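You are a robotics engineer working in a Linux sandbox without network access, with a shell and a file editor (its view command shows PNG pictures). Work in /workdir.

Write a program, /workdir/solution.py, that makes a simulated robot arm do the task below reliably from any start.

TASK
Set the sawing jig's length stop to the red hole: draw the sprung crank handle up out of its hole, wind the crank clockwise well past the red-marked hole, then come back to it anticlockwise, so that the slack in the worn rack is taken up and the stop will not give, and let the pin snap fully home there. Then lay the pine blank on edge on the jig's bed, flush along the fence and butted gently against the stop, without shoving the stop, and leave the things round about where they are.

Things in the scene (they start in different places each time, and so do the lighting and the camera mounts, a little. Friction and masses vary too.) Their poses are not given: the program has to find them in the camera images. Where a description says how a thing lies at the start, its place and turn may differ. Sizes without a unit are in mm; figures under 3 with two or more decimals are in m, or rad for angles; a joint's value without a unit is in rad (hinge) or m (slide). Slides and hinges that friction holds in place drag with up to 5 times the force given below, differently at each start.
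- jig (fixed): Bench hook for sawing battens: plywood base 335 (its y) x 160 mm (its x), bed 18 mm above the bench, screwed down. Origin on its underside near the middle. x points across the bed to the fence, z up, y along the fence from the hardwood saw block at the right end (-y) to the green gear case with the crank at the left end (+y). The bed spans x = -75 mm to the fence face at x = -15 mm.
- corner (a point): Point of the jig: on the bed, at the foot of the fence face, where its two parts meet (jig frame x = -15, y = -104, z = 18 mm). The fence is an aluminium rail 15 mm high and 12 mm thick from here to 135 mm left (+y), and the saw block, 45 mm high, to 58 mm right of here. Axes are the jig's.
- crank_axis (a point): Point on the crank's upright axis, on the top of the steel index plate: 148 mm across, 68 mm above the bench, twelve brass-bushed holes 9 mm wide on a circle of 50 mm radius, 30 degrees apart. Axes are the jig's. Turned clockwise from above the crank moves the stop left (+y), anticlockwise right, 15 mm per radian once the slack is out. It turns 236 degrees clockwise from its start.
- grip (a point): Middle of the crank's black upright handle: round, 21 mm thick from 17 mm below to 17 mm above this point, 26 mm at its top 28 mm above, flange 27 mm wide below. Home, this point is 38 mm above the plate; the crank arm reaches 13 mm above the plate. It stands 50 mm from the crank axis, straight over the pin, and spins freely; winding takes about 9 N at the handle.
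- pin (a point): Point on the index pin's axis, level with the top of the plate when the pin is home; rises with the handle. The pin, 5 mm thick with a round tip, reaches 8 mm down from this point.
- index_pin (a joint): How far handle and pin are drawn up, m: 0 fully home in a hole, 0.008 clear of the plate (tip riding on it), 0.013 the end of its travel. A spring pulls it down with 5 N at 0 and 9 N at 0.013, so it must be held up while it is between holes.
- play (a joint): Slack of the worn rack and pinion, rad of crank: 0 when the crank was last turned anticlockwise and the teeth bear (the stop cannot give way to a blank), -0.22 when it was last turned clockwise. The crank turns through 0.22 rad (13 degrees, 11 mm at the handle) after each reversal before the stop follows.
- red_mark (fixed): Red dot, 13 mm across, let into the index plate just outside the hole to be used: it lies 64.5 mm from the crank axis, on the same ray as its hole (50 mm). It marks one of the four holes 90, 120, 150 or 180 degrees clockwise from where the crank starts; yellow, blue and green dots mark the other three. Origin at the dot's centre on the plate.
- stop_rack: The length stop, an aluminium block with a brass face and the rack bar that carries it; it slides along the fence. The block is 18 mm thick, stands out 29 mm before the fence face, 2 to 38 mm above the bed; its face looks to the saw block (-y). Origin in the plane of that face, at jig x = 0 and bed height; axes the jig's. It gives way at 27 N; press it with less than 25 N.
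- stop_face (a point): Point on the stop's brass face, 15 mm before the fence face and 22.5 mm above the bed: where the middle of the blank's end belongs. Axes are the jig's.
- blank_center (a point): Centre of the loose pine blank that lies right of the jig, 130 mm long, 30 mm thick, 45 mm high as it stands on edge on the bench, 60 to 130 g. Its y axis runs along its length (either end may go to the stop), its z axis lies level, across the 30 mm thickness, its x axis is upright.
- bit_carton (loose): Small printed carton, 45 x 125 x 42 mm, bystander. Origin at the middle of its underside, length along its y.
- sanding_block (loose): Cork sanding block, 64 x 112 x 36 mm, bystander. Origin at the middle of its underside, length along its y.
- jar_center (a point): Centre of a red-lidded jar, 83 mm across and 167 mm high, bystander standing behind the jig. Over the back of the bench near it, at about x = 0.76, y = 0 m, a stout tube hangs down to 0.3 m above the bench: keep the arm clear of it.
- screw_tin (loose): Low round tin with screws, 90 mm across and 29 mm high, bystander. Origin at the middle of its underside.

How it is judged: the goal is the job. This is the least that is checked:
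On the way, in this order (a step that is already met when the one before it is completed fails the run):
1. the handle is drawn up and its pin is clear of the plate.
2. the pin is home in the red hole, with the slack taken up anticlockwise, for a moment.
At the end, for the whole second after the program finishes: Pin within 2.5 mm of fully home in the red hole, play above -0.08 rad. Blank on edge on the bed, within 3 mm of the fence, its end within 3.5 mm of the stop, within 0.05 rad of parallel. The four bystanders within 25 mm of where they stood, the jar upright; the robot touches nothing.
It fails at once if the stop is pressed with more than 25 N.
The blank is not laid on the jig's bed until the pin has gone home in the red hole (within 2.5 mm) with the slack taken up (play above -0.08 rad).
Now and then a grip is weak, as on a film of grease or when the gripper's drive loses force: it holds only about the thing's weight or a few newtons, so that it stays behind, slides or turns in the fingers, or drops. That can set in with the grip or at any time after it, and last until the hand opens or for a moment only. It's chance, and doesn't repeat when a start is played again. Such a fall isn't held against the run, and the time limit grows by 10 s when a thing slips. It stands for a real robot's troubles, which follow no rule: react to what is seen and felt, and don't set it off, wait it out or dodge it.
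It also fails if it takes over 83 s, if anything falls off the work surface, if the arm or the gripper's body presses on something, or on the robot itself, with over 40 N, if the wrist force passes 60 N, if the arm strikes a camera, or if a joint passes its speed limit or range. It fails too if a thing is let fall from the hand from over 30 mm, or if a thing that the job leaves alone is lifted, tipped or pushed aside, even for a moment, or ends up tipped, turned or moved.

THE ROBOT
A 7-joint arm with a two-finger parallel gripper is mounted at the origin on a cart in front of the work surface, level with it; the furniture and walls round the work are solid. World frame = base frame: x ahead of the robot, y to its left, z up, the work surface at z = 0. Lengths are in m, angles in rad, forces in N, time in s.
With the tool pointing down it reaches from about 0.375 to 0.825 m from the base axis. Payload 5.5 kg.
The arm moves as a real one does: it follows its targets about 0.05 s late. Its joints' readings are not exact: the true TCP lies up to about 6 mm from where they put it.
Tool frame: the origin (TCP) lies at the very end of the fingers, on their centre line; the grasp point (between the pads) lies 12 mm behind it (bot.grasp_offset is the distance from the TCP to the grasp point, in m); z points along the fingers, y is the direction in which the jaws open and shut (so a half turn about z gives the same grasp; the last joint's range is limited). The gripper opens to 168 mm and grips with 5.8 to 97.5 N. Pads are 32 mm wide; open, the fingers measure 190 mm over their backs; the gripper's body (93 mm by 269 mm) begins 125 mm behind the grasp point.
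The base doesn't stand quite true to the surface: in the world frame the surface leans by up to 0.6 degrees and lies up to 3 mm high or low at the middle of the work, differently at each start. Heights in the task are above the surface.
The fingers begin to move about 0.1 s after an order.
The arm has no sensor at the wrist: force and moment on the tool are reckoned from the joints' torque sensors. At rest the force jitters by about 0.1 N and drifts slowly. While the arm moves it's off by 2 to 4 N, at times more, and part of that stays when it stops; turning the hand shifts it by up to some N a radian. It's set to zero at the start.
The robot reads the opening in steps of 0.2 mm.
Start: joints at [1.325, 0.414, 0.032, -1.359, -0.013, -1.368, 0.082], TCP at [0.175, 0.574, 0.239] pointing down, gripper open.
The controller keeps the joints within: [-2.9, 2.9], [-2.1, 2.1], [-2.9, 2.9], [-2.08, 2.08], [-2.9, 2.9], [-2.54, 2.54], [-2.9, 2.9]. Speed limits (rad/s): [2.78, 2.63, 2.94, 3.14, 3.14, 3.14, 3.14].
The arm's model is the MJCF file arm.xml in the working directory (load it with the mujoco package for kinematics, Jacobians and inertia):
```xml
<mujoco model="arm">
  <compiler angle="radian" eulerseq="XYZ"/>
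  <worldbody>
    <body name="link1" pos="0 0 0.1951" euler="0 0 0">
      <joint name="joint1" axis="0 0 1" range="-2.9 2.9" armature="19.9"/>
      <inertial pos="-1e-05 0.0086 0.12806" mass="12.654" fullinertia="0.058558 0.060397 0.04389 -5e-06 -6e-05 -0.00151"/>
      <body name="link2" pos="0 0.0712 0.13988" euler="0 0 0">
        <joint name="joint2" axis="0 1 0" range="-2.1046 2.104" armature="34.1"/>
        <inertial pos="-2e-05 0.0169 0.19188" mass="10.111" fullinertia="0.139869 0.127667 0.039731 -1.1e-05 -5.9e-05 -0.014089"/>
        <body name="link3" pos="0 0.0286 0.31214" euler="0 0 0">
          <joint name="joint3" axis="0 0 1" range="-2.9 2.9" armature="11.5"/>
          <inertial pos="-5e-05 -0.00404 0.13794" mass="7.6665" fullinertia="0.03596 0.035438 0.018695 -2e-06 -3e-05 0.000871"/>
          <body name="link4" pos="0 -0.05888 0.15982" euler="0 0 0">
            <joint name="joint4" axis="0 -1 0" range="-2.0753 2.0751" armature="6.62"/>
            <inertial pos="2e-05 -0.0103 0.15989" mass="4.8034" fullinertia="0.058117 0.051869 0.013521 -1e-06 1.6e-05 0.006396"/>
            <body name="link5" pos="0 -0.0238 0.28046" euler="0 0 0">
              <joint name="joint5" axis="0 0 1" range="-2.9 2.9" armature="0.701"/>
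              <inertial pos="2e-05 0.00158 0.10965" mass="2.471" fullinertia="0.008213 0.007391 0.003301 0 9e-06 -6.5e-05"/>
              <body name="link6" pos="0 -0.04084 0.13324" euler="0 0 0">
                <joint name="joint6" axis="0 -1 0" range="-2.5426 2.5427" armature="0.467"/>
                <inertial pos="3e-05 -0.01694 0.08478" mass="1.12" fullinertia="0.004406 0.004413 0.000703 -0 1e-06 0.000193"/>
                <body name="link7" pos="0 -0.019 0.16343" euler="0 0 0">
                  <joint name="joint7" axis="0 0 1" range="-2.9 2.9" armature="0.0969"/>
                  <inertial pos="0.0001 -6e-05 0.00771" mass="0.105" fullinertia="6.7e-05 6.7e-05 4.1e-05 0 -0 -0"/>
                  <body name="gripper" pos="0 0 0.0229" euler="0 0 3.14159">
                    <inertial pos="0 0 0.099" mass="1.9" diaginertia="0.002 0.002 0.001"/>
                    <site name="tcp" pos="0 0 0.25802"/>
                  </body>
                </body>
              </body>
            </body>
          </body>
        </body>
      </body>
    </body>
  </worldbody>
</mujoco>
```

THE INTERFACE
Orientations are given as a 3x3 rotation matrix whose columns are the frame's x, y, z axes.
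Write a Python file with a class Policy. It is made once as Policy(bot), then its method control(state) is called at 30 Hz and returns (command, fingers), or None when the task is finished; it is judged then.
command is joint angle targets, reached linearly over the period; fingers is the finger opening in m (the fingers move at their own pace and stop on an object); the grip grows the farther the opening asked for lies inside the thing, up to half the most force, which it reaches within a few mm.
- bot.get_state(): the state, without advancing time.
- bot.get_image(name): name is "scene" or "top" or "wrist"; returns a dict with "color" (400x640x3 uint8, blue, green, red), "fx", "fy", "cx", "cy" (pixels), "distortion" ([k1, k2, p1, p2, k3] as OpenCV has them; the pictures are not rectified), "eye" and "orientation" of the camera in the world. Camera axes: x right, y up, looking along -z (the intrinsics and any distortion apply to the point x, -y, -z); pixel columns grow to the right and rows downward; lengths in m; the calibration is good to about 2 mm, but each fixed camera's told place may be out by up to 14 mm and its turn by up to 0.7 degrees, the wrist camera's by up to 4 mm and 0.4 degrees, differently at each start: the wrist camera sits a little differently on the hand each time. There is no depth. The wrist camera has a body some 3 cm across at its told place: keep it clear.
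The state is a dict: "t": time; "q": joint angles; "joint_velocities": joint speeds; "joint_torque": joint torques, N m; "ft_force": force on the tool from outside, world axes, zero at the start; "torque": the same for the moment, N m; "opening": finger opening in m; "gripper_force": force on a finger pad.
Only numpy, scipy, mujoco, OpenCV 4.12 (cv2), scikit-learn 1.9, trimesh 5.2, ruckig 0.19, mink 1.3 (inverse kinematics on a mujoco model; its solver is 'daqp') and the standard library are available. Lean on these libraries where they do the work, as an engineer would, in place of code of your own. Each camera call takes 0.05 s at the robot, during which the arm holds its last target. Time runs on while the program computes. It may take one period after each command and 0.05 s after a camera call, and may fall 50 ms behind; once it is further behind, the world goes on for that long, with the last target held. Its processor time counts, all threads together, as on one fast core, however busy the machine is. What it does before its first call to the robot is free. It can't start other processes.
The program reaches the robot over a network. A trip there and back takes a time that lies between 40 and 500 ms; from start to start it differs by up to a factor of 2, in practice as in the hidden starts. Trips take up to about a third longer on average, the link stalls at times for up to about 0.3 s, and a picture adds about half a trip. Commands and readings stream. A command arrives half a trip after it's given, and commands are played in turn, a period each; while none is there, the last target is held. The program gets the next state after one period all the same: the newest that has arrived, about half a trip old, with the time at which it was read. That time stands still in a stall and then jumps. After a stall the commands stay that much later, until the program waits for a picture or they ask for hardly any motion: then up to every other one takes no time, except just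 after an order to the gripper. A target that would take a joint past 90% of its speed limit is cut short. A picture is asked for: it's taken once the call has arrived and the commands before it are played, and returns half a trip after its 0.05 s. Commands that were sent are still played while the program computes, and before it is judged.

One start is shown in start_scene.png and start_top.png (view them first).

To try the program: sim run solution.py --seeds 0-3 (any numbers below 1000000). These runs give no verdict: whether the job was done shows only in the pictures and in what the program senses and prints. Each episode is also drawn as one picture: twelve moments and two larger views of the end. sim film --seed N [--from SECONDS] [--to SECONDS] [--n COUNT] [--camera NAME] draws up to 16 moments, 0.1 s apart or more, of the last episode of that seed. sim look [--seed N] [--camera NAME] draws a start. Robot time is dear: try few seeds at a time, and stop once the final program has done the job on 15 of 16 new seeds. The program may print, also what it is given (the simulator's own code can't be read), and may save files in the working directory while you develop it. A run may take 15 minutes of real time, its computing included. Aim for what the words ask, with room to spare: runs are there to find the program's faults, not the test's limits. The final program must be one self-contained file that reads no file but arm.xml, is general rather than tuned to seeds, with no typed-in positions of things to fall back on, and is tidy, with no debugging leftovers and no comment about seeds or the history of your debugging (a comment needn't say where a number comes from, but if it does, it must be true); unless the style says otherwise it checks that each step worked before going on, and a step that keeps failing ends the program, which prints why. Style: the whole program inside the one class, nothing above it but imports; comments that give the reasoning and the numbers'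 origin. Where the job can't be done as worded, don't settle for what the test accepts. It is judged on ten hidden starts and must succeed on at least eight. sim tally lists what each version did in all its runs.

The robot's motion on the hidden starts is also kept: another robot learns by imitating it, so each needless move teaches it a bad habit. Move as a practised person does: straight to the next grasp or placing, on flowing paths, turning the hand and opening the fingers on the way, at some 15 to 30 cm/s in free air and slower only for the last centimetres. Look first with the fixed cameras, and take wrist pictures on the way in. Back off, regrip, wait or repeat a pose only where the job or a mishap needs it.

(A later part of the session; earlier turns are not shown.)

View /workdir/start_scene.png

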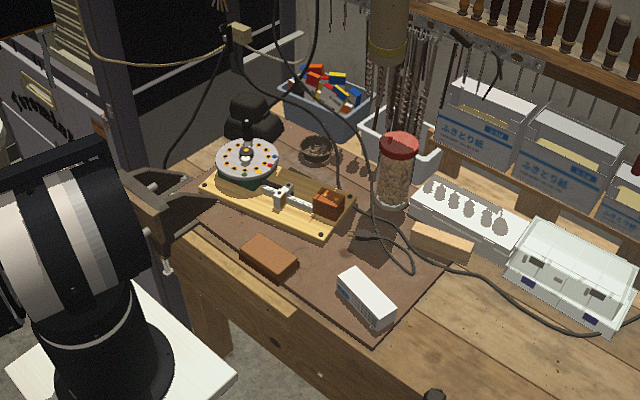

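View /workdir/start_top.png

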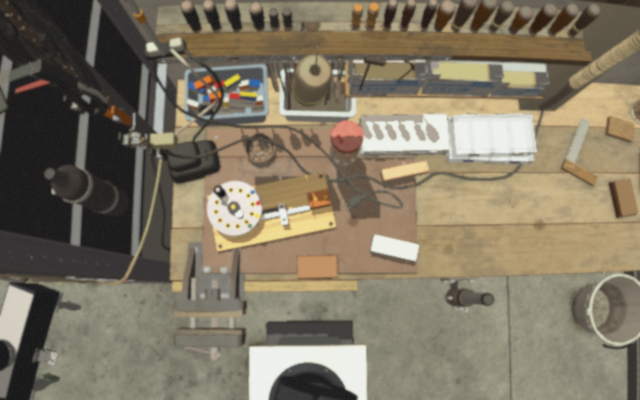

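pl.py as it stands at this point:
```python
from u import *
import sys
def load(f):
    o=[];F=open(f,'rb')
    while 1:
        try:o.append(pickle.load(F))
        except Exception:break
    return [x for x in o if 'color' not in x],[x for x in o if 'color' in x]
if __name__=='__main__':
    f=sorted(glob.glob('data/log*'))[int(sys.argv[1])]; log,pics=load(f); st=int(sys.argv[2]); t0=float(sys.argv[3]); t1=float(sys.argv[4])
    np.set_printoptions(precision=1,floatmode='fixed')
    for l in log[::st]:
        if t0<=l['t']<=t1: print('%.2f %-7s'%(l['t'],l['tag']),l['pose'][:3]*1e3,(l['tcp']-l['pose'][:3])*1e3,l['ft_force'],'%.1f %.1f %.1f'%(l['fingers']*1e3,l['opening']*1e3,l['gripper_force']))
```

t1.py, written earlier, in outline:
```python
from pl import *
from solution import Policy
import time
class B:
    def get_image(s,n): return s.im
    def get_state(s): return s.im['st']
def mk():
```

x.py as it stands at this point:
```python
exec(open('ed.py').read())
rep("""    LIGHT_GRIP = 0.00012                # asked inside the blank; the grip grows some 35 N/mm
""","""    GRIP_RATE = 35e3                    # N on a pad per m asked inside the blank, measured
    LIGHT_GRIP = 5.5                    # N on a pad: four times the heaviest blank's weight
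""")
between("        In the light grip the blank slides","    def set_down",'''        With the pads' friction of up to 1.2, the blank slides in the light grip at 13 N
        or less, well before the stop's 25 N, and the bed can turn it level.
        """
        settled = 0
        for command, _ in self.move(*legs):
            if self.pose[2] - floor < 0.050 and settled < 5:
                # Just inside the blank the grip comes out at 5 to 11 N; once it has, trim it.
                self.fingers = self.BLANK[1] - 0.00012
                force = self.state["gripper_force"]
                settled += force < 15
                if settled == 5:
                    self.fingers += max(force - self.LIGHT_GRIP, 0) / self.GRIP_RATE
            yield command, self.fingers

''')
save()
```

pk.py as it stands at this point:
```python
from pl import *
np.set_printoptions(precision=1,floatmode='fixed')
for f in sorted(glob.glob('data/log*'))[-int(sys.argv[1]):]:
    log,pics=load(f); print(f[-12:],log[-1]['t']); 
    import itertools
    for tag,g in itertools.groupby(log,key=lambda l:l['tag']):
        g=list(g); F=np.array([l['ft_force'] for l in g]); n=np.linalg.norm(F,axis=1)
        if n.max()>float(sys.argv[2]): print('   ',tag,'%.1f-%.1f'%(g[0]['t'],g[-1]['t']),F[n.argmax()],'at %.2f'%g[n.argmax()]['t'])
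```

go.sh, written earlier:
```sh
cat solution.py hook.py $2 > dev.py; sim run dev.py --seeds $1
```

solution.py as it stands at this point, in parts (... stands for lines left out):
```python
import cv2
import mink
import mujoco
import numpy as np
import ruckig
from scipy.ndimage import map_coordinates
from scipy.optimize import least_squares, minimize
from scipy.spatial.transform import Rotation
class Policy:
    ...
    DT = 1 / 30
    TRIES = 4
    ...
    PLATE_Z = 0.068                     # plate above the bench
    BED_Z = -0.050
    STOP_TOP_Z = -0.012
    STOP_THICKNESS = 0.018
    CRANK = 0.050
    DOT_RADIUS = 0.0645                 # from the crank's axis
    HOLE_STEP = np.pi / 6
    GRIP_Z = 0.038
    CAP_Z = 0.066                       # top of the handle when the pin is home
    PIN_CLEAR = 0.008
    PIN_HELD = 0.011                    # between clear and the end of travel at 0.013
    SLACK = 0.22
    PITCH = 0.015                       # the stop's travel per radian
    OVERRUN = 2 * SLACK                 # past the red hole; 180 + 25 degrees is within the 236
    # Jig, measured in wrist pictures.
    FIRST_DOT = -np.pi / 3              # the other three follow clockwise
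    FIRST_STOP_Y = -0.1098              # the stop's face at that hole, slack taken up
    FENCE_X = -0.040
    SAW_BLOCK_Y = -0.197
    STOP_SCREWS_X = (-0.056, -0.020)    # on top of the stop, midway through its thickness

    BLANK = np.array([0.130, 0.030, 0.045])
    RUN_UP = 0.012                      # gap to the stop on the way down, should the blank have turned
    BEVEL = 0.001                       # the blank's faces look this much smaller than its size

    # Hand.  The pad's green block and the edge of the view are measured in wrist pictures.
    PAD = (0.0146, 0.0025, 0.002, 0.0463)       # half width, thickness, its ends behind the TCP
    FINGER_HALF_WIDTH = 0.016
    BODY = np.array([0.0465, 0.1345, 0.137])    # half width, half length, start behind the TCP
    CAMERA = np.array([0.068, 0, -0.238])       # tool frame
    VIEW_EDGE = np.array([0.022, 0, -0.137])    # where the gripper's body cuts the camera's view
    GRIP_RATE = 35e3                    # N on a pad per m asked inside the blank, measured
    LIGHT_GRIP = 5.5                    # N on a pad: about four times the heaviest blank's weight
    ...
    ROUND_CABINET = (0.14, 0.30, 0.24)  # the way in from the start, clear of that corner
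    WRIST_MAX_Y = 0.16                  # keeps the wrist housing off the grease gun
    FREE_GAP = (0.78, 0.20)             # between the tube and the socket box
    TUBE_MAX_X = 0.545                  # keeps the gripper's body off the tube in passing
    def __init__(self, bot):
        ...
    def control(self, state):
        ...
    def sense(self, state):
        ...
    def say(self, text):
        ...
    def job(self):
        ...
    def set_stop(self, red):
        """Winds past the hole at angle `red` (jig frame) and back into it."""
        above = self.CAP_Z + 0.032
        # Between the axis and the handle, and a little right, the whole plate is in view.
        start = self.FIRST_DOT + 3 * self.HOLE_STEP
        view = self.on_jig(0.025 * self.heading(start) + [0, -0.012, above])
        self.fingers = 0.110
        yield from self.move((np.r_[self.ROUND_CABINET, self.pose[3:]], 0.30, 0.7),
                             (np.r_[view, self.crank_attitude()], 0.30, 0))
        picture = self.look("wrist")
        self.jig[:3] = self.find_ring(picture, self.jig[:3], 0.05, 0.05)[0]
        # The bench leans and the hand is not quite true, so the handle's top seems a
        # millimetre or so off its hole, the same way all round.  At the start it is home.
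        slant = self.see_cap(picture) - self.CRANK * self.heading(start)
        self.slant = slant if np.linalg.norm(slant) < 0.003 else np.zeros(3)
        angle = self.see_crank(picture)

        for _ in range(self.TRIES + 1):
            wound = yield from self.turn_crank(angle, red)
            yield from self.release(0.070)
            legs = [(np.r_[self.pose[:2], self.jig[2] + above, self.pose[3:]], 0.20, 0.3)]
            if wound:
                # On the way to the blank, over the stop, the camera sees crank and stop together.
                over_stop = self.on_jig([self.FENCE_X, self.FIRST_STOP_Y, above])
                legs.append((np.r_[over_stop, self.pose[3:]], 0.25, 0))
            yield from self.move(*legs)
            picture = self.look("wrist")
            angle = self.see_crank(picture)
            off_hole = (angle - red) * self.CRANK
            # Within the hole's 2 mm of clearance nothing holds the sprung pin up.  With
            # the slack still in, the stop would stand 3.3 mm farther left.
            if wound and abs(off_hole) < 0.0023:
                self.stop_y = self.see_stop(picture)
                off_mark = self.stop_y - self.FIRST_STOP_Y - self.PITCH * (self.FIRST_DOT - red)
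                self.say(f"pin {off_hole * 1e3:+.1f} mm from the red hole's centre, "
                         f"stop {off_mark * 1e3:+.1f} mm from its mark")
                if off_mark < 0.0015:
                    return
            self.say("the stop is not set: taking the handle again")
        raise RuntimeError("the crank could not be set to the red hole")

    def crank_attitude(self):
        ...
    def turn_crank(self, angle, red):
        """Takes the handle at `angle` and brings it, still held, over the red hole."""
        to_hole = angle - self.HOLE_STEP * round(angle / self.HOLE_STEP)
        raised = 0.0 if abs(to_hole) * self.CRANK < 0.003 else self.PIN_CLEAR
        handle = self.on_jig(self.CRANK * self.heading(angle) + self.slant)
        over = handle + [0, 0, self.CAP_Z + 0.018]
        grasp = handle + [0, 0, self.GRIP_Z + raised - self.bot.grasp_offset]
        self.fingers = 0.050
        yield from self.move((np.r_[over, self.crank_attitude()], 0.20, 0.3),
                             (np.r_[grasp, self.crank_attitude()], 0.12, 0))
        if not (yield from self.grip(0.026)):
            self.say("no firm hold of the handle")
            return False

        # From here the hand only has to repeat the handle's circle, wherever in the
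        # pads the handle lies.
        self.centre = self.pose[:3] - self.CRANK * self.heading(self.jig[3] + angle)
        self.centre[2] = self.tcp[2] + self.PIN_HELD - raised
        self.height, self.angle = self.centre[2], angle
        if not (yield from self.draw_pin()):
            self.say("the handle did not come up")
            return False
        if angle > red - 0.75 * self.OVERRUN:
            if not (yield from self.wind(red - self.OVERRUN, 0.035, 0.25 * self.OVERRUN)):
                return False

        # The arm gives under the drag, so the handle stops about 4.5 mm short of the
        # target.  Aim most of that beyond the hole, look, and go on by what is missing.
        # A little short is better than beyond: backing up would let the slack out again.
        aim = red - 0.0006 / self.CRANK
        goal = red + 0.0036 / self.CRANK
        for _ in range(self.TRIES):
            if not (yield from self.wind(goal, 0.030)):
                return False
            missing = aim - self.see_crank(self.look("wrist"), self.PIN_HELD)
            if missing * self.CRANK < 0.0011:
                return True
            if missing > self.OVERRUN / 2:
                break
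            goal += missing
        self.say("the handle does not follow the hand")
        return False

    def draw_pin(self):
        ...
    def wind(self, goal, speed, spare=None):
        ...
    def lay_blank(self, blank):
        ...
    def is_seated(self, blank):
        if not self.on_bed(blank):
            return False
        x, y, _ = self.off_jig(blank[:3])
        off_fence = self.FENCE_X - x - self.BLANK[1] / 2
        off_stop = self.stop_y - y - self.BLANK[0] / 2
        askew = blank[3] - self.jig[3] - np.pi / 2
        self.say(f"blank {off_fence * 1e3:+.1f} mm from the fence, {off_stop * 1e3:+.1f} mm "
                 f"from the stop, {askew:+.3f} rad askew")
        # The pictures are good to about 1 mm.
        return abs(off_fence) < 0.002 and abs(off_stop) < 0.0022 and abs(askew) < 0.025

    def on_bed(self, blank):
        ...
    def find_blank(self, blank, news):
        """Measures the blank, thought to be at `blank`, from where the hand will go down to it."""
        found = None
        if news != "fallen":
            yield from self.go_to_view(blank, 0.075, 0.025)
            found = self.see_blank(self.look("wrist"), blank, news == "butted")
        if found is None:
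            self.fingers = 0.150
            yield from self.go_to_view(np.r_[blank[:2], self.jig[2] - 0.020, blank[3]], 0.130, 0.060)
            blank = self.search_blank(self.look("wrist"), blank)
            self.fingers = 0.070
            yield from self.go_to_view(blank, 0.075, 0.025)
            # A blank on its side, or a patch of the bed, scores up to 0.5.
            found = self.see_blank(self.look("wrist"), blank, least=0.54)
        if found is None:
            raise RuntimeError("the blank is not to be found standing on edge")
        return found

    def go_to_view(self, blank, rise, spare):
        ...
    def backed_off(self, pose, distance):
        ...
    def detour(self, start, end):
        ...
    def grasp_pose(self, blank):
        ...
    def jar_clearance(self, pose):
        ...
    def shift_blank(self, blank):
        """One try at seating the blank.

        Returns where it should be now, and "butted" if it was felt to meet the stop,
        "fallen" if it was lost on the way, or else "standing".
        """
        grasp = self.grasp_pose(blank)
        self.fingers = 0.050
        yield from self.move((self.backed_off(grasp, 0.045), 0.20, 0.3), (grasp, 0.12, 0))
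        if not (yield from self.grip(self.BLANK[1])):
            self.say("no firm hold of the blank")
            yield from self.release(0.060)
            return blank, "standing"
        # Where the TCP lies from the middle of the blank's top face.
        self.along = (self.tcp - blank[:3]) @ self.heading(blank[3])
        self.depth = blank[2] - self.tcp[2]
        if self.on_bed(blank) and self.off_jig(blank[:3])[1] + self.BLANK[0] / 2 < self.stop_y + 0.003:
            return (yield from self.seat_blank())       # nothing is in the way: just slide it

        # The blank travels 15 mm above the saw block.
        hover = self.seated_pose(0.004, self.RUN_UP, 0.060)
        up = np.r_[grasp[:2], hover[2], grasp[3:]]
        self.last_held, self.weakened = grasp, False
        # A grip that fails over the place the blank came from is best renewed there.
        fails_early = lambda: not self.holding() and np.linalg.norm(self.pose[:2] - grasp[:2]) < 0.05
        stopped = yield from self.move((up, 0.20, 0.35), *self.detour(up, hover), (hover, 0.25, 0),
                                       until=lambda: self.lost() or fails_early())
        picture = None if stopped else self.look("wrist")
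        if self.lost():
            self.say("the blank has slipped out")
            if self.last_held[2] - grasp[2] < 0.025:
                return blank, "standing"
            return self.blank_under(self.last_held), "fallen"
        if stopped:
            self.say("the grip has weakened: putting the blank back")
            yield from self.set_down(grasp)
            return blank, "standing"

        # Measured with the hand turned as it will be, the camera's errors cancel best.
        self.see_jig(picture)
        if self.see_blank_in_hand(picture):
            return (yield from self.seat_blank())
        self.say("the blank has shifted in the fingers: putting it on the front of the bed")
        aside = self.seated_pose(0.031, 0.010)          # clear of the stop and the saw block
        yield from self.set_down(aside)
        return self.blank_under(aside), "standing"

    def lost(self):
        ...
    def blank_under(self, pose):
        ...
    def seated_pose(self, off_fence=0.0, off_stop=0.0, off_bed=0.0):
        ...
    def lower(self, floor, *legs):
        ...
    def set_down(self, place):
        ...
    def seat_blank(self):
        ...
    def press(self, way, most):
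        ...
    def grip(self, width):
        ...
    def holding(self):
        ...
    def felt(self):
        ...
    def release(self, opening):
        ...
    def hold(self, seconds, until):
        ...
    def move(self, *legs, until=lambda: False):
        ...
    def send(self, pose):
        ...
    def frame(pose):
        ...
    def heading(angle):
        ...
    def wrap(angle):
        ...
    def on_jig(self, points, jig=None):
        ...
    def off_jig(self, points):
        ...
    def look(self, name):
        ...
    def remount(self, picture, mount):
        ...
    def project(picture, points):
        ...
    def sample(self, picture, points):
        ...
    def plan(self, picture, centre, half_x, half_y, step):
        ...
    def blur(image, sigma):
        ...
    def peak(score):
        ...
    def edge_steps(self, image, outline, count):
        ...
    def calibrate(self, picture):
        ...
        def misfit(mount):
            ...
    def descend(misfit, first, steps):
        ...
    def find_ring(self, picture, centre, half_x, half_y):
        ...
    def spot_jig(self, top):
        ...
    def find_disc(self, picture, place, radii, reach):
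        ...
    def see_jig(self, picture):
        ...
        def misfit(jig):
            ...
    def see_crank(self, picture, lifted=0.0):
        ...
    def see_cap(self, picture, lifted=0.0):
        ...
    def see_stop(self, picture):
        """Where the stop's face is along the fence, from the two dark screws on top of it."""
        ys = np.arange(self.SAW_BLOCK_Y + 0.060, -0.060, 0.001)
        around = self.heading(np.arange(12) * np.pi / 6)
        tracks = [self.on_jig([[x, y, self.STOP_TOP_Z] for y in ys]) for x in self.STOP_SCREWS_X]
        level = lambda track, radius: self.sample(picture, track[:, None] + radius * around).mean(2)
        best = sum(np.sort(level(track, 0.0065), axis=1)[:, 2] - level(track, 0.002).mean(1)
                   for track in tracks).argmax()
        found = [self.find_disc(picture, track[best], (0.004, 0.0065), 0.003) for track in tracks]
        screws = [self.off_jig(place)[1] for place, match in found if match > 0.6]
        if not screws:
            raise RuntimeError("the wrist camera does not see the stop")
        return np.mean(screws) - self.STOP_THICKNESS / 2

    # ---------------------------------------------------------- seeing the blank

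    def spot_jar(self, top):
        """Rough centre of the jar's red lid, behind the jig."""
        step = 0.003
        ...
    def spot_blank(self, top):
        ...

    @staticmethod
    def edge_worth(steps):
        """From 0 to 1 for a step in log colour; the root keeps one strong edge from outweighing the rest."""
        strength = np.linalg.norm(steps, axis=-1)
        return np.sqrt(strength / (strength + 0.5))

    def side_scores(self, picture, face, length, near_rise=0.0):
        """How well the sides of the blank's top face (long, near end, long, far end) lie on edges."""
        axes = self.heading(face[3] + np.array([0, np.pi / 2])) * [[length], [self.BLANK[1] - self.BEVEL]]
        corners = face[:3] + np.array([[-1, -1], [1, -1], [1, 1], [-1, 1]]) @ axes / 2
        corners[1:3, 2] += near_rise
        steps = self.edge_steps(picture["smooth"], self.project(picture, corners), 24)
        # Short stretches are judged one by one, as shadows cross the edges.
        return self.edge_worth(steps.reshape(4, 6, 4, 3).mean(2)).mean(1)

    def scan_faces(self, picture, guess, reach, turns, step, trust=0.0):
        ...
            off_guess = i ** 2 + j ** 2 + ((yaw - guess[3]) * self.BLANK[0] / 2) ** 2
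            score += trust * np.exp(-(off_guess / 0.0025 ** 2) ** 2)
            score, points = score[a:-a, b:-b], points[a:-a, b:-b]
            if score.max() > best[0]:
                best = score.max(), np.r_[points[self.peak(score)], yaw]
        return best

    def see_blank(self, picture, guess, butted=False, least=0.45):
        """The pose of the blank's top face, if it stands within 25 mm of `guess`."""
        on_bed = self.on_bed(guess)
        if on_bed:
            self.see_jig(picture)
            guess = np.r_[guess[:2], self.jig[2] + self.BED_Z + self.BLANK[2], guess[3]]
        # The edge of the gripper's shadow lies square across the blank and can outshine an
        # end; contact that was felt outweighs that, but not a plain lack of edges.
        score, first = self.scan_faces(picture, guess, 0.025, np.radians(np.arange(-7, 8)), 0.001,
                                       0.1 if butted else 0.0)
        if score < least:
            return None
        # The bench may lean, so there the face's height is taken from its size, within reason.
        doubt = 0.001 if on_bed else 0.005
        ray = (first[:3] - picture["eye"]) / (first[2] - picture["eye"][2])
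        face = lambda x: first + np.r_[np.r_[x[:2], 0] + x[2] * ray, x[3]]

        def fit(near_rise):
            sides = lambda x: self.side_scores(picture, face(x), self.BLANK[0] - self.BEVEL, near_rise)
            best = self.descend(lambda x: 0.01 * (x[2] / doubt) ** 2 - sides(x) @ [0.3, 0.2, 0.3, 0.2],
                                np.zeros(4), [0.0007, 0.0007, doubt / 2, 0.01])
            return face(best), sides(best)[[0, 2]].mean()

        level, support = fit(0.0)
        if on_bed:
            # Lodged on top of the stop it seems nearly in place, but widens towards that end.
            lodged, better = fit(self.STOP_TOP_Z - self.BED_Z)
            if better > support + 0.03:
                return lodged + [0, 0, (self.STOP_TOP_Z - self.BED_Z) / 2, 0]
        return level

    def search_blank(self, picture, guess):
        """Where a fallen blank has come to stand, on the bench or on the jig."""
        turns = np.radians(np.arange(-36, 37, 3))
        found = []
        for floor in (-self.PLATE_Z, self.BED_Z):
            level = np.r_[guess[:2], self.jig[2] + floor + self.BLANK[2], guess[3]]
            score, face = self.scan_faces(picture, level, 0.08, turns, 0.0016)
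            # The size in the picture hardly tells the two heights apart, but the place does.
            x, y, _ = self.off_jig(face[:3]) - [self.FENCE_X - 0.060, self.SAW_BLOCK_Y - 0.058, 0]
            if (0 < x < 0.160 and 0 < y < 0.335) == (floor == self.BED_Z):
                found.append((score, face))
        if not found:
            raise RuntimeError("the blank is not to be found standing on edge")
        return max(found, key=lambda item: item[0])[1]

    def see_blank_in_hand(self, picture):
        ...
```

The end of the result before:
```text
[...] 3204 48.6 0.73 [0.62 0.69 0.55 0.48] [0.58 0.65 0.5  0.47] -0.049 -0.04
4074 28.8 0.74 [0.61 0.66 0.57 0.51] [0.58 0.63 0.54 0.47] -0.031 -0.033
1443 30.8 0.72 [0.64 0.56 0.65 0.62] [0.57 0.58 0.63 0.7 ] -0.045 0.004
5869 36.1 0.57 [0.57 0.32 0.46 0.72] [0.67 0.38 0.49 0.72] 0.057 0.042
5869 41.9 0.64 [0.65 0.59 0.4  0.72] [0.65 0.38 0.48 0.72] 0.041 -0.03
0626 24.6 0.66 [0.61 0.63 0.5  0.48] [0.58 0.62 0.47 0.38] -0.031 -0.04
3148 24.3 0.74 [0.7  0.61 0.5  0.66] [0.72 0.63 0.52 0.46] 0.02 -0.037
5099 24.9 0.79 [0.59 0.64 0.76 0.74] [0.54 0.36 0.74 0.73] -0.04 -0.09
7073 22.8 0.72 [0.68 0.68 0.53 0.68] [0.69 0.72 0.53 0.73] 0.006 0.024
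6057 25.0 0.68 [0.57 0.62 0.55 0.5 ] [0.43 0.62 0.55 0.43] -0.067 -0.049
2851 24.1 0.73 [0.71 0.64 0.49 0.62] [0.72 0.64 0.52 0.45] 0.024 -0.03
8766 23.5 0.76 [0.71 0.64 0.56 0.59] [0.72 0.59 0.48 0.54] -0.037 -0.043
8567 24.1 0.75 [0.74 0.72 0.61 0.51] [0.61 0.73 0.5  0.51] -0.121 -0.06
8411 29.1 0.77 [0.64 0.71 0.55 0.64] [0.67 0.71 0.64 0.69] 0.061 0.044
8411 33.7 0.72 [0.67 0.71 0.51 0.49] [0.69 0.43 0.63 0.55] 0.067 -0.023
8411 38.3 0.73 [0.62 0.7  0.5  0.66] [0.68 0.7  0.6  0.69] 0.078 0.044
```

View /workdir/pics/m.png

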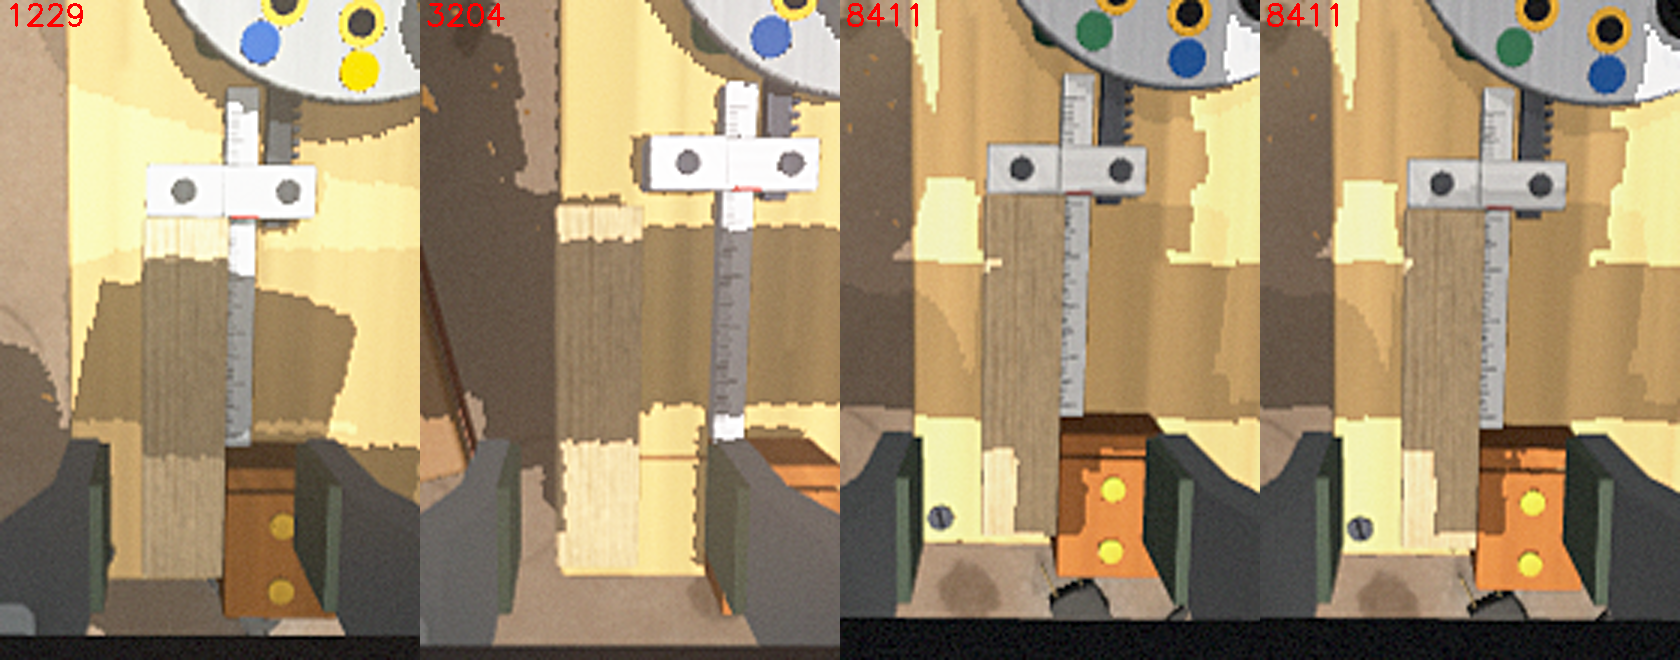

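```bash
cd /workdir && python - <<'EOF'
from pl import *
np.set_printoptions(precision=1,floatmode='fixed')
f=glob.glob('data/log*5869.pkl')[0]; log,pics=load(f)
for l in log[::4]:
    if 29.5<l['t']<36: print('%.2f %-7s'%(l['t'],l['tag']),l['pose'][:3]*1e3,l['ft_force'],l['torque'].round(2)*10,'%.1f %.1f'%(l['opening']*1e3,l['gripper_force']))
cv2.imwrite('pics/m.png',np.hstack([cv2.resize(p['color'][20:280,240:420],None,fx=2,fy=2) for p in pics[-5:]])); print([p['st']['t'] for p in pics[-5:]])
EOF
```

View /workdir/pics/m.png

```text
29.51 shift/move [ 535.5 -120.8  113.1] [ 5.7 -4.4  0.4] [-10.7  -5.9  -1.8] 29.9 48.5
29.63 shift/move [518.8 -92.4 113.1] [ 2.6 -1.3 -1.4] [-8.4 -2.4 -0.3] 29.9 48.5
29.79 shift/move [502.1 -63.9 113.1] [ 0.8 -3.2 -0.5] [-10.0  -1.1  -1.0] 29.9 48.5
29.92 shift/move [488.2 -40.4 113.1] [ 1.4 -2.3 -0.2] [-9.0 -1.5 -0.9] 29.9 48.5
30.05 shift/move [481.0 -28.1 113.1] [-0.1 -1.1 -0.7] [-7.8  0.0 -0.4] 29.9 48.5
30.18 shift/move [479.4 -25.5 113.1] [-0.7 -0.2 -1.9] [-6.9  1.2 -0.1] 29.9 48.5
30.57 seat_/lower [479.4 -25.4 112.9] [ 0.6 -1.6 -0.1] [-8.3 -0.5 -0.6] 29.9 48.5
30.69 seat_/lower [479.6 -25.7 107.8] [ 0.0 -1.8  0.4] [-8.4 -0.0 -0.4] 29.9 48.5
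30.81 seat_/lower [480.0 -26.4  94.0] [ 1.0 -1.7  0.6] [-8.0 -0.9 -0.6] 29.9 48.5
30.96 seat_/lower [480.4 -27.3  78.0] [ 0.9 -1.3 -0.8] [-7.9 -0.3 -0.5] 29.9 48.5
31.09 seat_/lower [480.8 -28.0  64.6] [ 1.1 -0.9 -1.6] [-7.7 -0.6 -0.3] 30.1 10.8
31.23 seat_/lower [481.5 -27.4  59.6] [-0.5 -1.7 17.2] [ 2.6 -1.4 -0.7] 30.1 10.0
31.36 seat_/lower [482.4 -26.0  58.2] [-0.6 -1.5  8.9] [-2.2  1.2  0.2] 30.1 5.1
31.48 seat_/lower [483.1 -24.9  57.2] [ 0.3 -2.0  7.7] [-3.1  2.6  0.8] 30.1 4.6
31.62 press/move [483.2 -24.7  57.2] [ 0.1 -2.8  8.2] [-6.1  2.3  0.8] 30.1 4.6
31.76 press/move [483.3 -23.6  57.2] [ 0.6 -4.1  8.0] [-8.4  0.7  0.1] 30.1 4.9
31.89 press/move [483.3 -22.5  57.2] [ 1.0 -4.1  7.3] [-8.8 -0.0 -0.1] 30.1 4.6
32.02 press/move [483.4 -21.5  57.2] [ 0.8 -4.4  8.1] [-9.2 -0.5 -0.2] 30.1 4.9
32.17 press/move [483.5 -20.4  57.2] [ 0.9 -5.7  7.0] [-10.9  -0.9  -0.9] 30.1 5.2
32.30 press/move [483.5 -19.4  57.2] [ 1.5 -6.1  7.7] [-11.3  -1.8  -1.1] 30.1 5.2
32.42 press/move [483.6 -18.9  57.2] [ 0.1 -5.1  7.3] [-10.4  -0.3  -0.7] 30.1 5.3
32.55 press/hold [483.6 -18.9  57.2] [ 2.1 -5.6  7.3] [-10.7  -2.2  -1.0] 30.1 5.4
32.69 press/hold [483.6 -18.9  57.2] [ 1.5 -6.2  8.3] [-10.4  -1.7  -0.8] 30.1 5.4
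32.81 seat_/move [484.0 -18.9  56.9] [ 1.5 -5.9  8.4] [-10.5  -1.6  -0.9] 30.1 5.4
32.96 seat_/move [485.0 -19.0  56.0] [ 1.6 -5.9  8.3] [-10.5  -1.7  -0.9] 30.1 5.4
33.08 seat_/move [486.0 -19.0  55.3] [ 0.0 -5.5  6.8] [-9.5  1.8 -0.1] 30.1 4.5
33.23 press/move [486.1 -19.0  55.0] [ 2.1 -4.0  9.4] [-6.4 -3.2 -0.8] 30.1 6.0
33.36 press/move [486.1 -19.0  53.9] [ 2.4 -4.4 10.7] [-6.0 -5.1 -1.4] 30.1 6.2
33.49 press/move [486.1 -19.0  52.9] [ 0.5 -3.7  8.7] [-5.4  0.8  0.5] 30.1 5.0
33.62 press/move [486.1 -19.0  51.8] [-0.5 -3.4  7.2] [-4.5  3.8  0.6] 30.1 4.9
33.77 press/move [486.1 -19.0  50.7] [-0.6 -2.4  9.1] [-3.3  3.3  0.6] 30.1 4.7
33.89 press/move [486.1 -19.0  49.7] [-2.5 -3.2  8.6] [-4.1  5.2  0.6] 30.1 4.7
34.02 press/move [486.1 -19.0  49.2] [-3.2 -3.6  8.0] [-4.6  6.1  0.5] 30.1 4.7
34.16 press/hold [486.1 -19.0  49.2] [-3.6 -4.2  7.5] [-4.9  7.7  0.5] 30.1 5.2
34.29 press/hold [486.1 -19.0  49.2] [-3.0 -3.9  7.3] [-4.5  7.0  0.6] 30.1 5.1
34.42 relea/hold [486.1 -19.0  49.2] [-3.0 -3.8  7.5] [-4.5  6.9  0.5] 30.1 5.1
34.54 relea/hold [486.1 -19.0  49.2] [-3.1 -3.9  7.4] [-4.7  7.0  0.5] 30.1 5.1
34.67 go_to/move [486.1 -19.1  49.4] [-0.5 -3.0 -0.7] [-9.2  0.8 -0.7] 40.4 0.0
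34.83 go_to/move [486.0 -20.6  54.3] [-0.9 -1.6 -1.6] [-7.9  1.5 -0.4] 49.6 0.0
34.96 go_to/move [485.7 -24.8  68.0] [-0.7 -1.3 -1.1] [-7.7  1.2 -0.3] 49.9 0.0
35.09 go_to/move [485.3 -29.7  83.8] [ 0.2 -1.6 -2.3] [-8.4  0.2 -0.6] 49.9 0.0
35.23 go_to/move [485.0 -34.1  97.8] [-1.3 -1.6  0.3] [-7.6  1.4 -0.4] 49.9 0.0
35.37 go_to/move [484.5 -38.9 112.8] [-0.9 -1.4 -1.3] [-7.3  1.4 -0.1] 49.9 0.0
35.50 go_to/move [484.0 -44.3 129.5] [ 0.3 -3.1 -1.6] [-7.9  0.2 -0.4] 49.9 0.0
35.62 go_to/move [483.6 -48.3 141.9] [ 0.7 -1.3 -2.0] [-4.1 -0.3 -0.3] 49.9 0.0
35.75 go_to/move [483.5 -49.6 145.9] [-0.1  0.6 -1.6] [-0.3  0.8  0.0] 49.9 0.0
35.90 shift/move [483.5 -49.6 146.1] [ 0.5 -0.5 -0.4] [-0.4 -0.2 -0.4] 49.9 0.0
[19.975, 27.0, 30.5333, 36.125, 41.9167]
```

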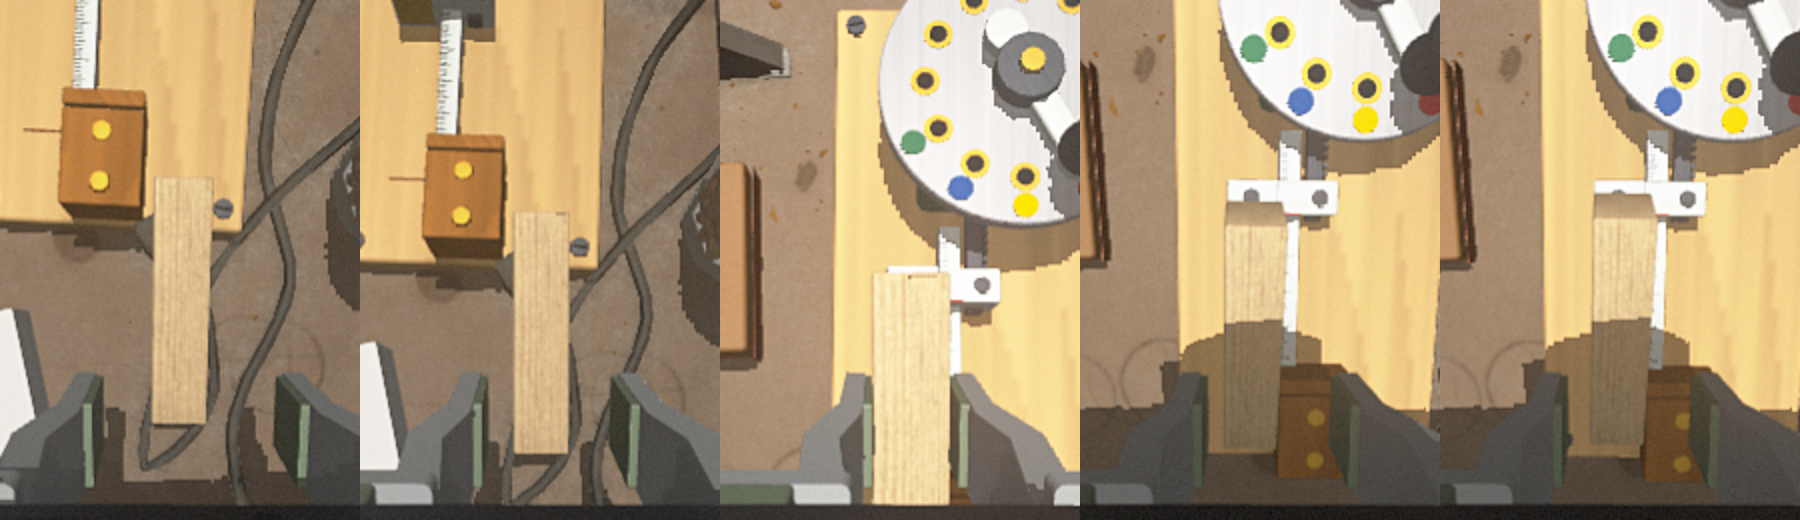

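```bash
cd /workdir && cat > t8.py <<'EOF'
from t1 import *
for f in sorted(glob.glob('data/log*'))[6:]:
    log,pics=load(f); P,look=mk()
    for im in pics[2:]:
        k=im['keep']
        if 'along' not in k or not .045<im['st']['opening']<.075: continue
        P.__dict__.update(k); p=look(im); P.pose=im['pose']; P.say=lambda t:0; P.see_jig(p); g=P.blank_under(P.seated_pose())
        if np.linalg.norm(P.pose[:2]-g[:2])>.07: continue
        print(f[-8:-4],'%.1f'%im['st']['t'],[round(float(P.find_disc(p,P.on_jig([x,P.stop_y+.009,P.STOP_TOP_Z]),(.004,.0065),.003)[1]),2) for x in P.STOP_SCREWS_X])
EOF
python t8.py
```

```text
3892 24.9 [0.92, 0.88]
5336 23.5 [0.9, 0.91]
5336 29.7 [0.93, 0.89]
5336 34.8 [0.92, 0.9]
5355 27.5 [0.93, 0.93]
7348 24.2 [0.92, 0.93]
8980 24.5 [0.91, 0.9]
4580 25.8 [0.91, 0.92]
9496 24.1 [0.89, 0.88]
4529 24.9 [0.89, 0.59]
3875 26.3 [0.9, 0.48]
1229 24.5 [0.9, 0.89]
1229 30.0 [0.9, 0.92]
1229 35.3 [0.9, 0.92]
3204 32.3 [0.92, 0.87]
3204 37.6 [0.92, 0.88]
3204 43.1 [0.92, 0.88]
3204 48.6 [0.91, 0.89]
0103 28.4 [0.88, 0.63]
9092 22.9 [0.9, 0.91]
4074 28.8 [0.9, 0.89]
1443 30.8 [0.91, 0.91]
5869 36.1 [0.71, 0.89]
5869 41.9 [0.47, 0.9]
0626 24.6 [0.91, 0.92]
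3148 24.3 [0.91, 0.92]
5099 24.9 [0.92, 0.93]
7073 22.8 [0.91, 0.91]
6057 25.0 [0.9, 0.91]
2851 24.1 [0.91, 0.91]
8766 23.5 [0.88, 0.87]
8567 24.1 [0.89, 0.9]
8411 29.1 [0.91, 0.91]
8411 33.7 [0.92, 0.92]
8411 38.3 [0.92, 0.92]
```

```bash
cd /workdir && cat > x.py <<'EOF'
exec(open('ed.py').read())
rep("""        if not self.on_bed(blank):
            return False
        x, y, _""","""        if self.lodged or not self.on_bed(blank):
            return False
        x, y, _""")
rep("""            found = self.see_blank(self.look("wrist"), blank, news == "butted")
""","""            picture = self.look("wrist")
            found = self.see_blank(picture, blank, news == "butted")
""")
rep("""            # A blank on its side, or a patch of the bed, scores up to 0.5.
            found = self.see_blank(self.look("wrist"), blank, least=0.54)
        if found is None:
            raise RuntimeError("the blank is not to be found standing on edge")
""","""            picture = self.look("wrist")
            # A blank on its side, or a patch of the bed, scores up to 0.5.
            found = self.see_blank(picture, blank, least=0.54)
        if found is None:
            raise RuntimeError("the blank is not to be found standing on edge")
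        # With its end lodged on top of the stop, the blank looks nearly in place from above.
        self.lodged = news != "butted" and self.on_bed(found) and self.stop_is_covered(picture)
""")
rep("""        if self.on_bed(blank) and self.off_jig(blank[:3])[1] + self.BLANK[0] / 2 < self.stop_y + 0.003:
""","""        short_of_stop = self.off_jig(blank[:3])[1] + self.BLANK[0] / 2 < self.stop_y + 0.003
        if self.on_bed(blank) and short_of_stop and not self.lodged:
""")
rep("""        if self.see_blank_in_hand(picture):
            return (yield from self.seat_blank())
        self.say("the blank has shifted in the fingers: putting it on the front of the bed")
""","""        if not self.lodged and self.see_blank_in_hand(picture):
            return (yield from self.seat_blank())
        self.say("the blank is askew in the fingers: putting it on the front of the bed")
""")
rep("""        return np.mean(screws) - self.STOP_THICKNESS / 2
""","""        return np.mean(screws) - self.STOP_THICKNESS / 2

    def stop_is_covered(self, picture):
        \"\"\"Whether something hides the stop's front screw, which in plain view matches to 0.9.\"\"\"
        screw = self.on_jig([self.STOP_SCREWS_X[0], self.stop_y + self.STOP_THICKNESS / 2, self.STOP_TOP_Z])
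        return self.find_disc(picture, screw, self.SCREW_RADII, 0.003)[1] < 0.8
""")
rep("track[best], (0.004, 0.0065), 0.003)","track[best], self.SCREW_RADII, 0.003)")
rep("""midway through its thickness
""","""midway through its thickness
    SCREW_RADII = (0.004, 0.0065)       # the dark head, and the light metal round it
""")
rep("face, length, near_rise=0.0):","face, length):")
rep("""        corners[1:3, 2] += near_rise
""","")
between("""
        def fit(near_rise):""","    def search_blank",'''        sides = lambda x: self.side_scores(picture, face(x), self.BLANK[0] - self.BEVEL)
        return face(self.descend(lambda x: 0.01 * (x[2] / doubt) ** 2 - sides(x) @ [0.3, 0.2, 0.3, 0.2],
                                 np.zeros(4), [0.0007, 0.0007, doubt / 2, 0.01]))

''')
save()
EOF
python x.py; grep -n "def see_blank(" -A24 solution.py; python t6.py; sh go.sh 201; python pk.py 1 9
```

```text
869:    def see_blank(self, picture, guess, butted=False, least=0.45):
870-        """The pose of the blank's top face, if it stands within 25 mm of `guess`."""
871-        on_bed = self.on_bed(guess)
872-        if on_bed:
873-            self.see_jig(picture)
874-            guess = np.r_[guess[:2], self.jig[2] + self.BED_Z + self.BLANK[2], guess[3]]
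875-        # The edge of the gripper's shadow lies square across the blank and can outshine an
876-        # end; contact that was felt outweighs that, but not a plain lack of edges.
877-        score, first = self.scan_faces(picture, guess, 0.025, np.radians(np.arange(-7, 8)), 0.001,
878-                                       0.1 if butted else 0.0)
879-        if score < least:
880-            return None
881-        # The bench may lean, so there the face's height is taken from its size, within reason.
882-        doubt = 0.001 if on_bed else 0.005
883-        ray = (first[:3] - picture["eye"]) / (first[2] - picture["eye"][2])
884-        face = lambda x: first + np.r_[np.r_[x[:2], 0] + x[2] * ray, x[3]]
885-        sides = lambda x: self.side_scores(picture, face(x), self.BLANK[0] - self.BEVEL)
886-        return face(self.descend(lambda x: 0.01 * (x[2] / doubt) ** 2 - sides(x) @ [0.3, 0.2, 0.3, 0.2],
887-                                 np.zeros(4), [0.0007, 0.0007, doubt / 2, 0.01]))
888-
889-    def search_blank(self, picture, guess):
890-        """Where a fallen blank has come to stand, on the bench or on the jig."""
891-        turns = np.radians(np.arange(-36, 37, 3))
892-        found = []
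893-        for floor in (-self.PLATE_Z, self.BED_Z):
3892 24.9 [-0.2  0.2] 0
5336 23.5167 [ 0.6 -1. ] 0
5336 29.725 [0.7 1.3] 0
5336 34.8333 [ 0.7 -1.6] 0
5355 19.3917 None 0
5355 27.5417 [-1.4  1. ] 0
7348 24.1583 [0.2 0.9] 0
8980 24.4917 [0.6 0.7] 0
4580 25.8417 [0.5 1.1] 0
9496 24.05 [0.4 0.6] 0
4529 24.85 [0.9 0.9] 0
1229 29.9583 [-2.6  0. ] 0
1229 35.3333 [-0.7  0.7] 0
3204 32.3417 [ -5.  -12.5] 0
3204 37.625 [1.  0.2] 0
3204 43.125 [1.  0.1] 0
3204 48.6083 [0.9 0. ] 0
4074 28.7583 [ 0.7 -0. ] 0
1443 30.7667 [0.7 0.4] 0
5869 27.0 None 0
5869 36.125 [ 0.8 -0.1] 0
5869 41.9167 [ 1.1 -1. ] 0
0626 24.6 [0.1 0.3] 0
3148 24.325 [1.1 1.4] 0
5099 24.925 [0.3 1.3] 0
7073 22.7667 [ 0.9 -0.9] 0
6057 25.025 [1.1 0.4] 0
2851 24.075 [1.1 1. ] 0
8766 23.525 [0.4 0.5] 0
8567 24.125 [0.7 0.2] 0
8411 19.8833 None 0
8411 29.1167 [-0.   0.3] 0
seed 201: ran (25.71 s, 0.11 s of it while the program computed)
  peaks (forces smoothed over 0.04 s; joint_speed as a share of its limit): {'wrist_N': 17.77, 'joint_speed': 0.38}
  printed:
     12.8 s  pin -0.8 mm from the red hole's centre, stop +0.8 mm from its mark
     24.3 s  blank -1.5 mm from the fence, -0.2 mm from the stop, -0.007 rad askew
     24.3 s  done
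seed 201 drawn, picture: /workdir/pics/film_42_201.png
1 run
23339255.pkl 23.875
    turn_/wind 6.3-10.3 [-13.7   8.8  -6.9] at 7.47
    relea/hold 10.3-11.0 [-11.2   7.6  -5.8] at 10.32
    seat_/lower 18.5-20.2 [-3.3  3.5 15.4] at 19.88
    press/move 20.2-21.1 [ 1.1 -1.6  9.7] at 20.70
    seat_/move 21.2-21.6 [-0.3 -4.4 12.0] at 21.55
    press/move 21.6-22.2 [-4.0  0.2 16.1] at 22.11
    relea/hold 22.3-22.6 [-4.7 -0.1 17.0] at 22.44
```

```bash
cd /workdir && cat > t9.py <<'EOF'
from t1 import *
for f in sorted(glob.glob('data/log*'))[6:]:
    log,pics=load(f); P,look=mk(); P.say=lambda t:0
    W=[l for l in log if l['tag'].endswith('wind')]
    ims=[p for p in pics if 'stop_y' in p['keep']]
    if not W or not ims: continue
    i=pics.index(ims[0]) if 0 else [k for k,p in enumerate(pics) if 'stop_y' in p['keep']][0]-1
    P.__dict__.update(pics[i]['keep']); a=P.see_crank(look(pics[i])); sy=P.see_stop(look(pics[i])); red=round(a/(np.pi/6))*np.pi/6
    J=P.jig; A=np.unwrap([np.arctan2(*(l['tcp'][:2]-J[:2])[::-1]) for l in W])
    # stop again from the last picture
    P.__dict__.update(pics[-1]['keep']); p=look(pics[-1]); P.see_jig(p)
    try: s2=P.see_stop(p)
    except Exception: s2=np.nan
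    m=P.FIRST_STOP_Y+.015*(P.FIRST_DOT-red)
    print(f[-8:-4],round(np.degrees(red)),'return %.3f'%(A[-1]-A.min()),'pin %.1f'%((a-red)*50),'stop %.1f %.1f'%((sy-m)*1e3,(s2-m)*1e3),'resid %.1f'%((sy-m+.015*(a-red))*1e3))
EOF
python t9.py | sort -k2,2n
```

```text
Traceback (most recent call last):
  File "/workdir/t9.py", line 8, in <module>
    P.__dict__.update(pics[i]['keep']); a=P.see_crank(look(pics[i])); sy=P.see_stop(look(pics[i])); red=round(a/(np.pi/6))*np.pi/6
                                          ~~~~~~~~~~~^^^^^^^^^^^^^^^
  File "/workdir/solution.py", line 751, in see_crank
    x, y, _ = self.see_cap(picture, lifted) - self.slant
                                              ^^^^^^^^^^
AttributeError: 'Policy' object has no attribute 'slant'. Did you mean: 'plan'?
```

```bash
cd /workdir && sed -i 's/P.say=lambda t:0$/P.say=lambda t:0; P.slant=np.zeros(3)/' t9.py && python t9.py | sort -k2,2n
```

```text
0103 -150 return 0.218 pin 0.5 stop -0.8 -0.7 resid -0.6
1392 -150 return 0.193 pin -1.1 stop -0.2 -3.0 resid -0.5
4529 -150 return 0.333 pin -1.0 stop -0.5 -0.6 resid -0.8
4580 -150 return 0.431 pin 0.1 stop -0.2 -0.4 resid -0.1
0626 -120 return 0.289 pin 0.1 stop 0.1 -0.4 resid 0.1
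3892 -120 return 0.220 pin 0.3 stop 0.5 -0.4 resid 0.6
5099 -120 return 0.268 pin 0.8 stop -0.0 -0.5 resid 0.2
6057 -120 return 0.276 pin 0.4 stop -0.0 -0.5 resid 0.1
7348 -120 return 0.399 pin 1.4 stop -0.5 -0.7 resid -0.0
2851 -90 return 0.264 pin 0.6 stop -0.2 -0.6 resid 0.0
3148 -90 return 0.262 pin 0.4 stop -0.2 -0.6 resid -0.0
3204 -90 return 0.311 pin 1.4 stop 0.4 -0.7 resid 0.8
3875 -90 return 0.285 pin 1.3 stop -0.3 -3.2 resid 0.0
4074 -90 return 0.270 pin 0.4 stop 0.5 -0.5 resid 0.7
5336 -90 return 0.200 pin 1.7 stop -0.1 -0.4 resid 0.4
8567 -90 return 0.265 pin -0.3 stop 0.1 -0.5 resid 0.0
8766 -90 return 0.257 pin 0.3 stop 0.2 -0.4 resid 0.3
8980 -90 return 0.393 pin 1.2 stop -0.3 -0.8 resid 0.1
9092 -90 return 0.206 pin -0.2 stop 0.1 -1.4 resid 0.0
9496 -90 return 0.392 pin 0.9 stop 0.1 -0.7 resid 0.4
1229 -60 return 0.253 pin 1.7 stop -0.0 -0.9 resid 0.5
1443 -60 return 0.393 pin -0.4 stop 0.3 0.3 resid 0.2
5355 -60 return 0.294 pin -0.1 stop 0.1 -0.3 resid 0.1
5869 -60 return 0.262 pin -0.7 stop 0.7 -0.4 resid 0.5
7073 -60 return 0.262 pin -1.2 stop 0.9 -0.6 resid 0.5
8411 -60 return 0.254 pin -0.8 stop 0.9 0.1 resid 0.6
9255 -60 return 0.253 pin -0.8 stop 0.8 0.4 resid 0.6
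```

```bash
cd /workdir && cat > x.py <<'EOF'
exec(open('ed.py').read())
rep("OVERRUN = 2 * SLACK                 # past the red hole; 180 + 25 degrees","OVERRUN = 2.6 * SLACK               # past the red hole; 180 + 33 degrees")
rep("0.035, 0.25 * self.OVERRUN)","0.035, self.SLACK / 2)")
rep("if missing > self.OVERRUN / 2:","if missing > self.SLACK:")
between("            # Within the hole's 2 mm","            self.say(\"the stop is not set",'''            # Within the hole's 2 mm of clearance nothing holds the sprung pin up.
            if wound and abs(off_hole) < 0.0023:
                # With all the slack still in, the stop would stand 3.3 mm farther left than
                # the crank's angle says; the pictures are good to about 0.7 mm.
                self.stop_y = self.see_stop(picture)
                off_mark = self.stop_y - self.FIRST_STOP_Y - self.PITCH * (self.FIRST_DOT - angle)
                self.say(f"pin {off_hole * 1e3:+.1f} mm from the red hole's centre, "
                         f"stop {off_mark * 1e3:+.1f} mm from its mark")
                if off_mark < 0.0013:
                    return
''')
save()
EOF
python x.py; python k.py 40 | cut -c1-30; sh go.sh 202,110; python t9.py | tail -2; python pk.py 2 9
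```

```text
seed 202: ran (24.95 s, 0.12 s of it while the program computed)
  peaks (forces smoothed over 0.04 s; joint_speed as a share of its limit): {'wrist_N': 28.56, 'joint_speed': 0.39}
  printed:
     12.9 s  pin -1.3 mm from the red hole's centre, stop +0.7 mm from its mark
     23.5 s  blank -0.8 mm from the fence, +0.4 mm from the stop, -0.002 rad askew
     23.5 s  done
seed 110: ran (26.86 s, 0.21 s of it while the program computed)
  peaks (forces smoothed over 0.04 s; joint_speed as a share of its limit): {'wrist_N': 21.37, 'joint_speed': 0.4}
  printed:
     14.6 s  pin +0.5 mm from the red hole's centre, stop +0.1 mm from its mark
     25.4 s  blank -0.3 mm from the fence, -1.5 mm from the stop, -0.003 rad askew
     25.4 s  done
seed 110 drawn, picture: /workdir/pics/film_44_110.png
seed 202 drawn, picture: /workdir/pics/film_44_202.png
2 run
8165 -60 return 0.364 pin -1.3 stop 1.1 0.1 resid 0.7
3003 -120 return 0.394 pin 0.5 stop -0.0 -0.6 resid 0.1
23188165.pkl 23.1417
    set_s/move 0.0-3.4 [-0.5  9.6  2.7] at 1.32
    draw_/move 5.6-6.1 [-1.9 -2.3 -9.3] at 6.07
    draw_/hold 6.1-6.1 [-3.5 -1.5 -9.7] at 6.14
    turn_/wind 6.2-10.6 [-11.9   8.3 -10.9] at 7.06
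    relea/hold 10.6-11.2 [-12.0  -0.5  -9.7] at 11.07
    press/move 20.6-21.5 [-16.8  -4.9   5.6] at 21.48
    relea/hold 21.5-21.9 [-23.2  -0.3  19.8] at 21.73
52793003.pkl 25.0667
    turn_/wind 6.2-12.1 [ -8.5  10.4 -10.0] at 7.08
    relea/hold 12.1-12.9 [-7.3  7.2 -8.3] at 12.56
    press/move 23.0-23.5 [-9.9  0.3 13.2] at 23.48
    relea/hold 23.5-23.8 [-14.8   0.9  17.8] at 23.75
Traceback (most recent call last):
  File "/workdir/k.py", line 31, in <module>
    r=P.control(dict(t=t,q=q,opening=(.026 if f<.02 else .03) if f<.03 else f,gripper_force=48 if f<.03 else 0,ft_force=np.zeros(3)))
  File "/workdir/solution.py", line 86, in control
    return next(self.steps, None)
  File "/workdir/solution.py", line 118, in job
    yield from self.lay_blank(blank + np.r_[shift, 0])
  File "/workdir/solution.py", line 271, in lay_blank
    blank = yield from self.find_blank(blank, news)
            ^^^^^^^^^^^^^^^^^^^^^^^^^^^^^^^^^^^^^^^
  File "/workdir/solution.py", line 314, in find_blank
    self.lodged = news != "butted" and self.on_bed(found) and self.stop_is_covered(picture)
                                                              ~~~~~~~~~~~~~~~~~~~~^^^^^^^^^
  File "/workdir/solution.py", line 788, in stop_is_covered
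    return self.find_disc(picture, screw, self.SCREW_RADII, 0.003)[1] < 0.8
           ~~~~~~~~~~~~~~^^^^^^^^^^^^^^^^^^^^^^^^^^^^^^^^^^^^^^^^^
  File "/workdir/solution.py", line 719, in find_disc
    points, log = self.plan(picture, place, reach + outer, reach + outer, step)
                  ~~~~~~~~~^^^^^^^^^^^^^^^^^^^^^^^^^^^^^^^^^^^^^^^^^^^^^^^^^^^^
  File "/workdir/solution.py", line 622, in plan
    return points, self.sample(picture, points)
                   ~~~~~~~~~~~^^^^^^^^^^^^^^^^^
  File "/workdir/solution.py", line 615, in sample
    pixels = self.project(picture, points).astype(np.float32)
             ~~~~~~~~~~~~^^^^^^^^^^^^^^^^^
  File "/workdir/solution.py", line 604, in project
    local = (points - picture["eye"]) @ picture["orientation"]
                      ~~~~~~~^^^^^^^
TypeError: 'NoneType' object is not subscriptable
```

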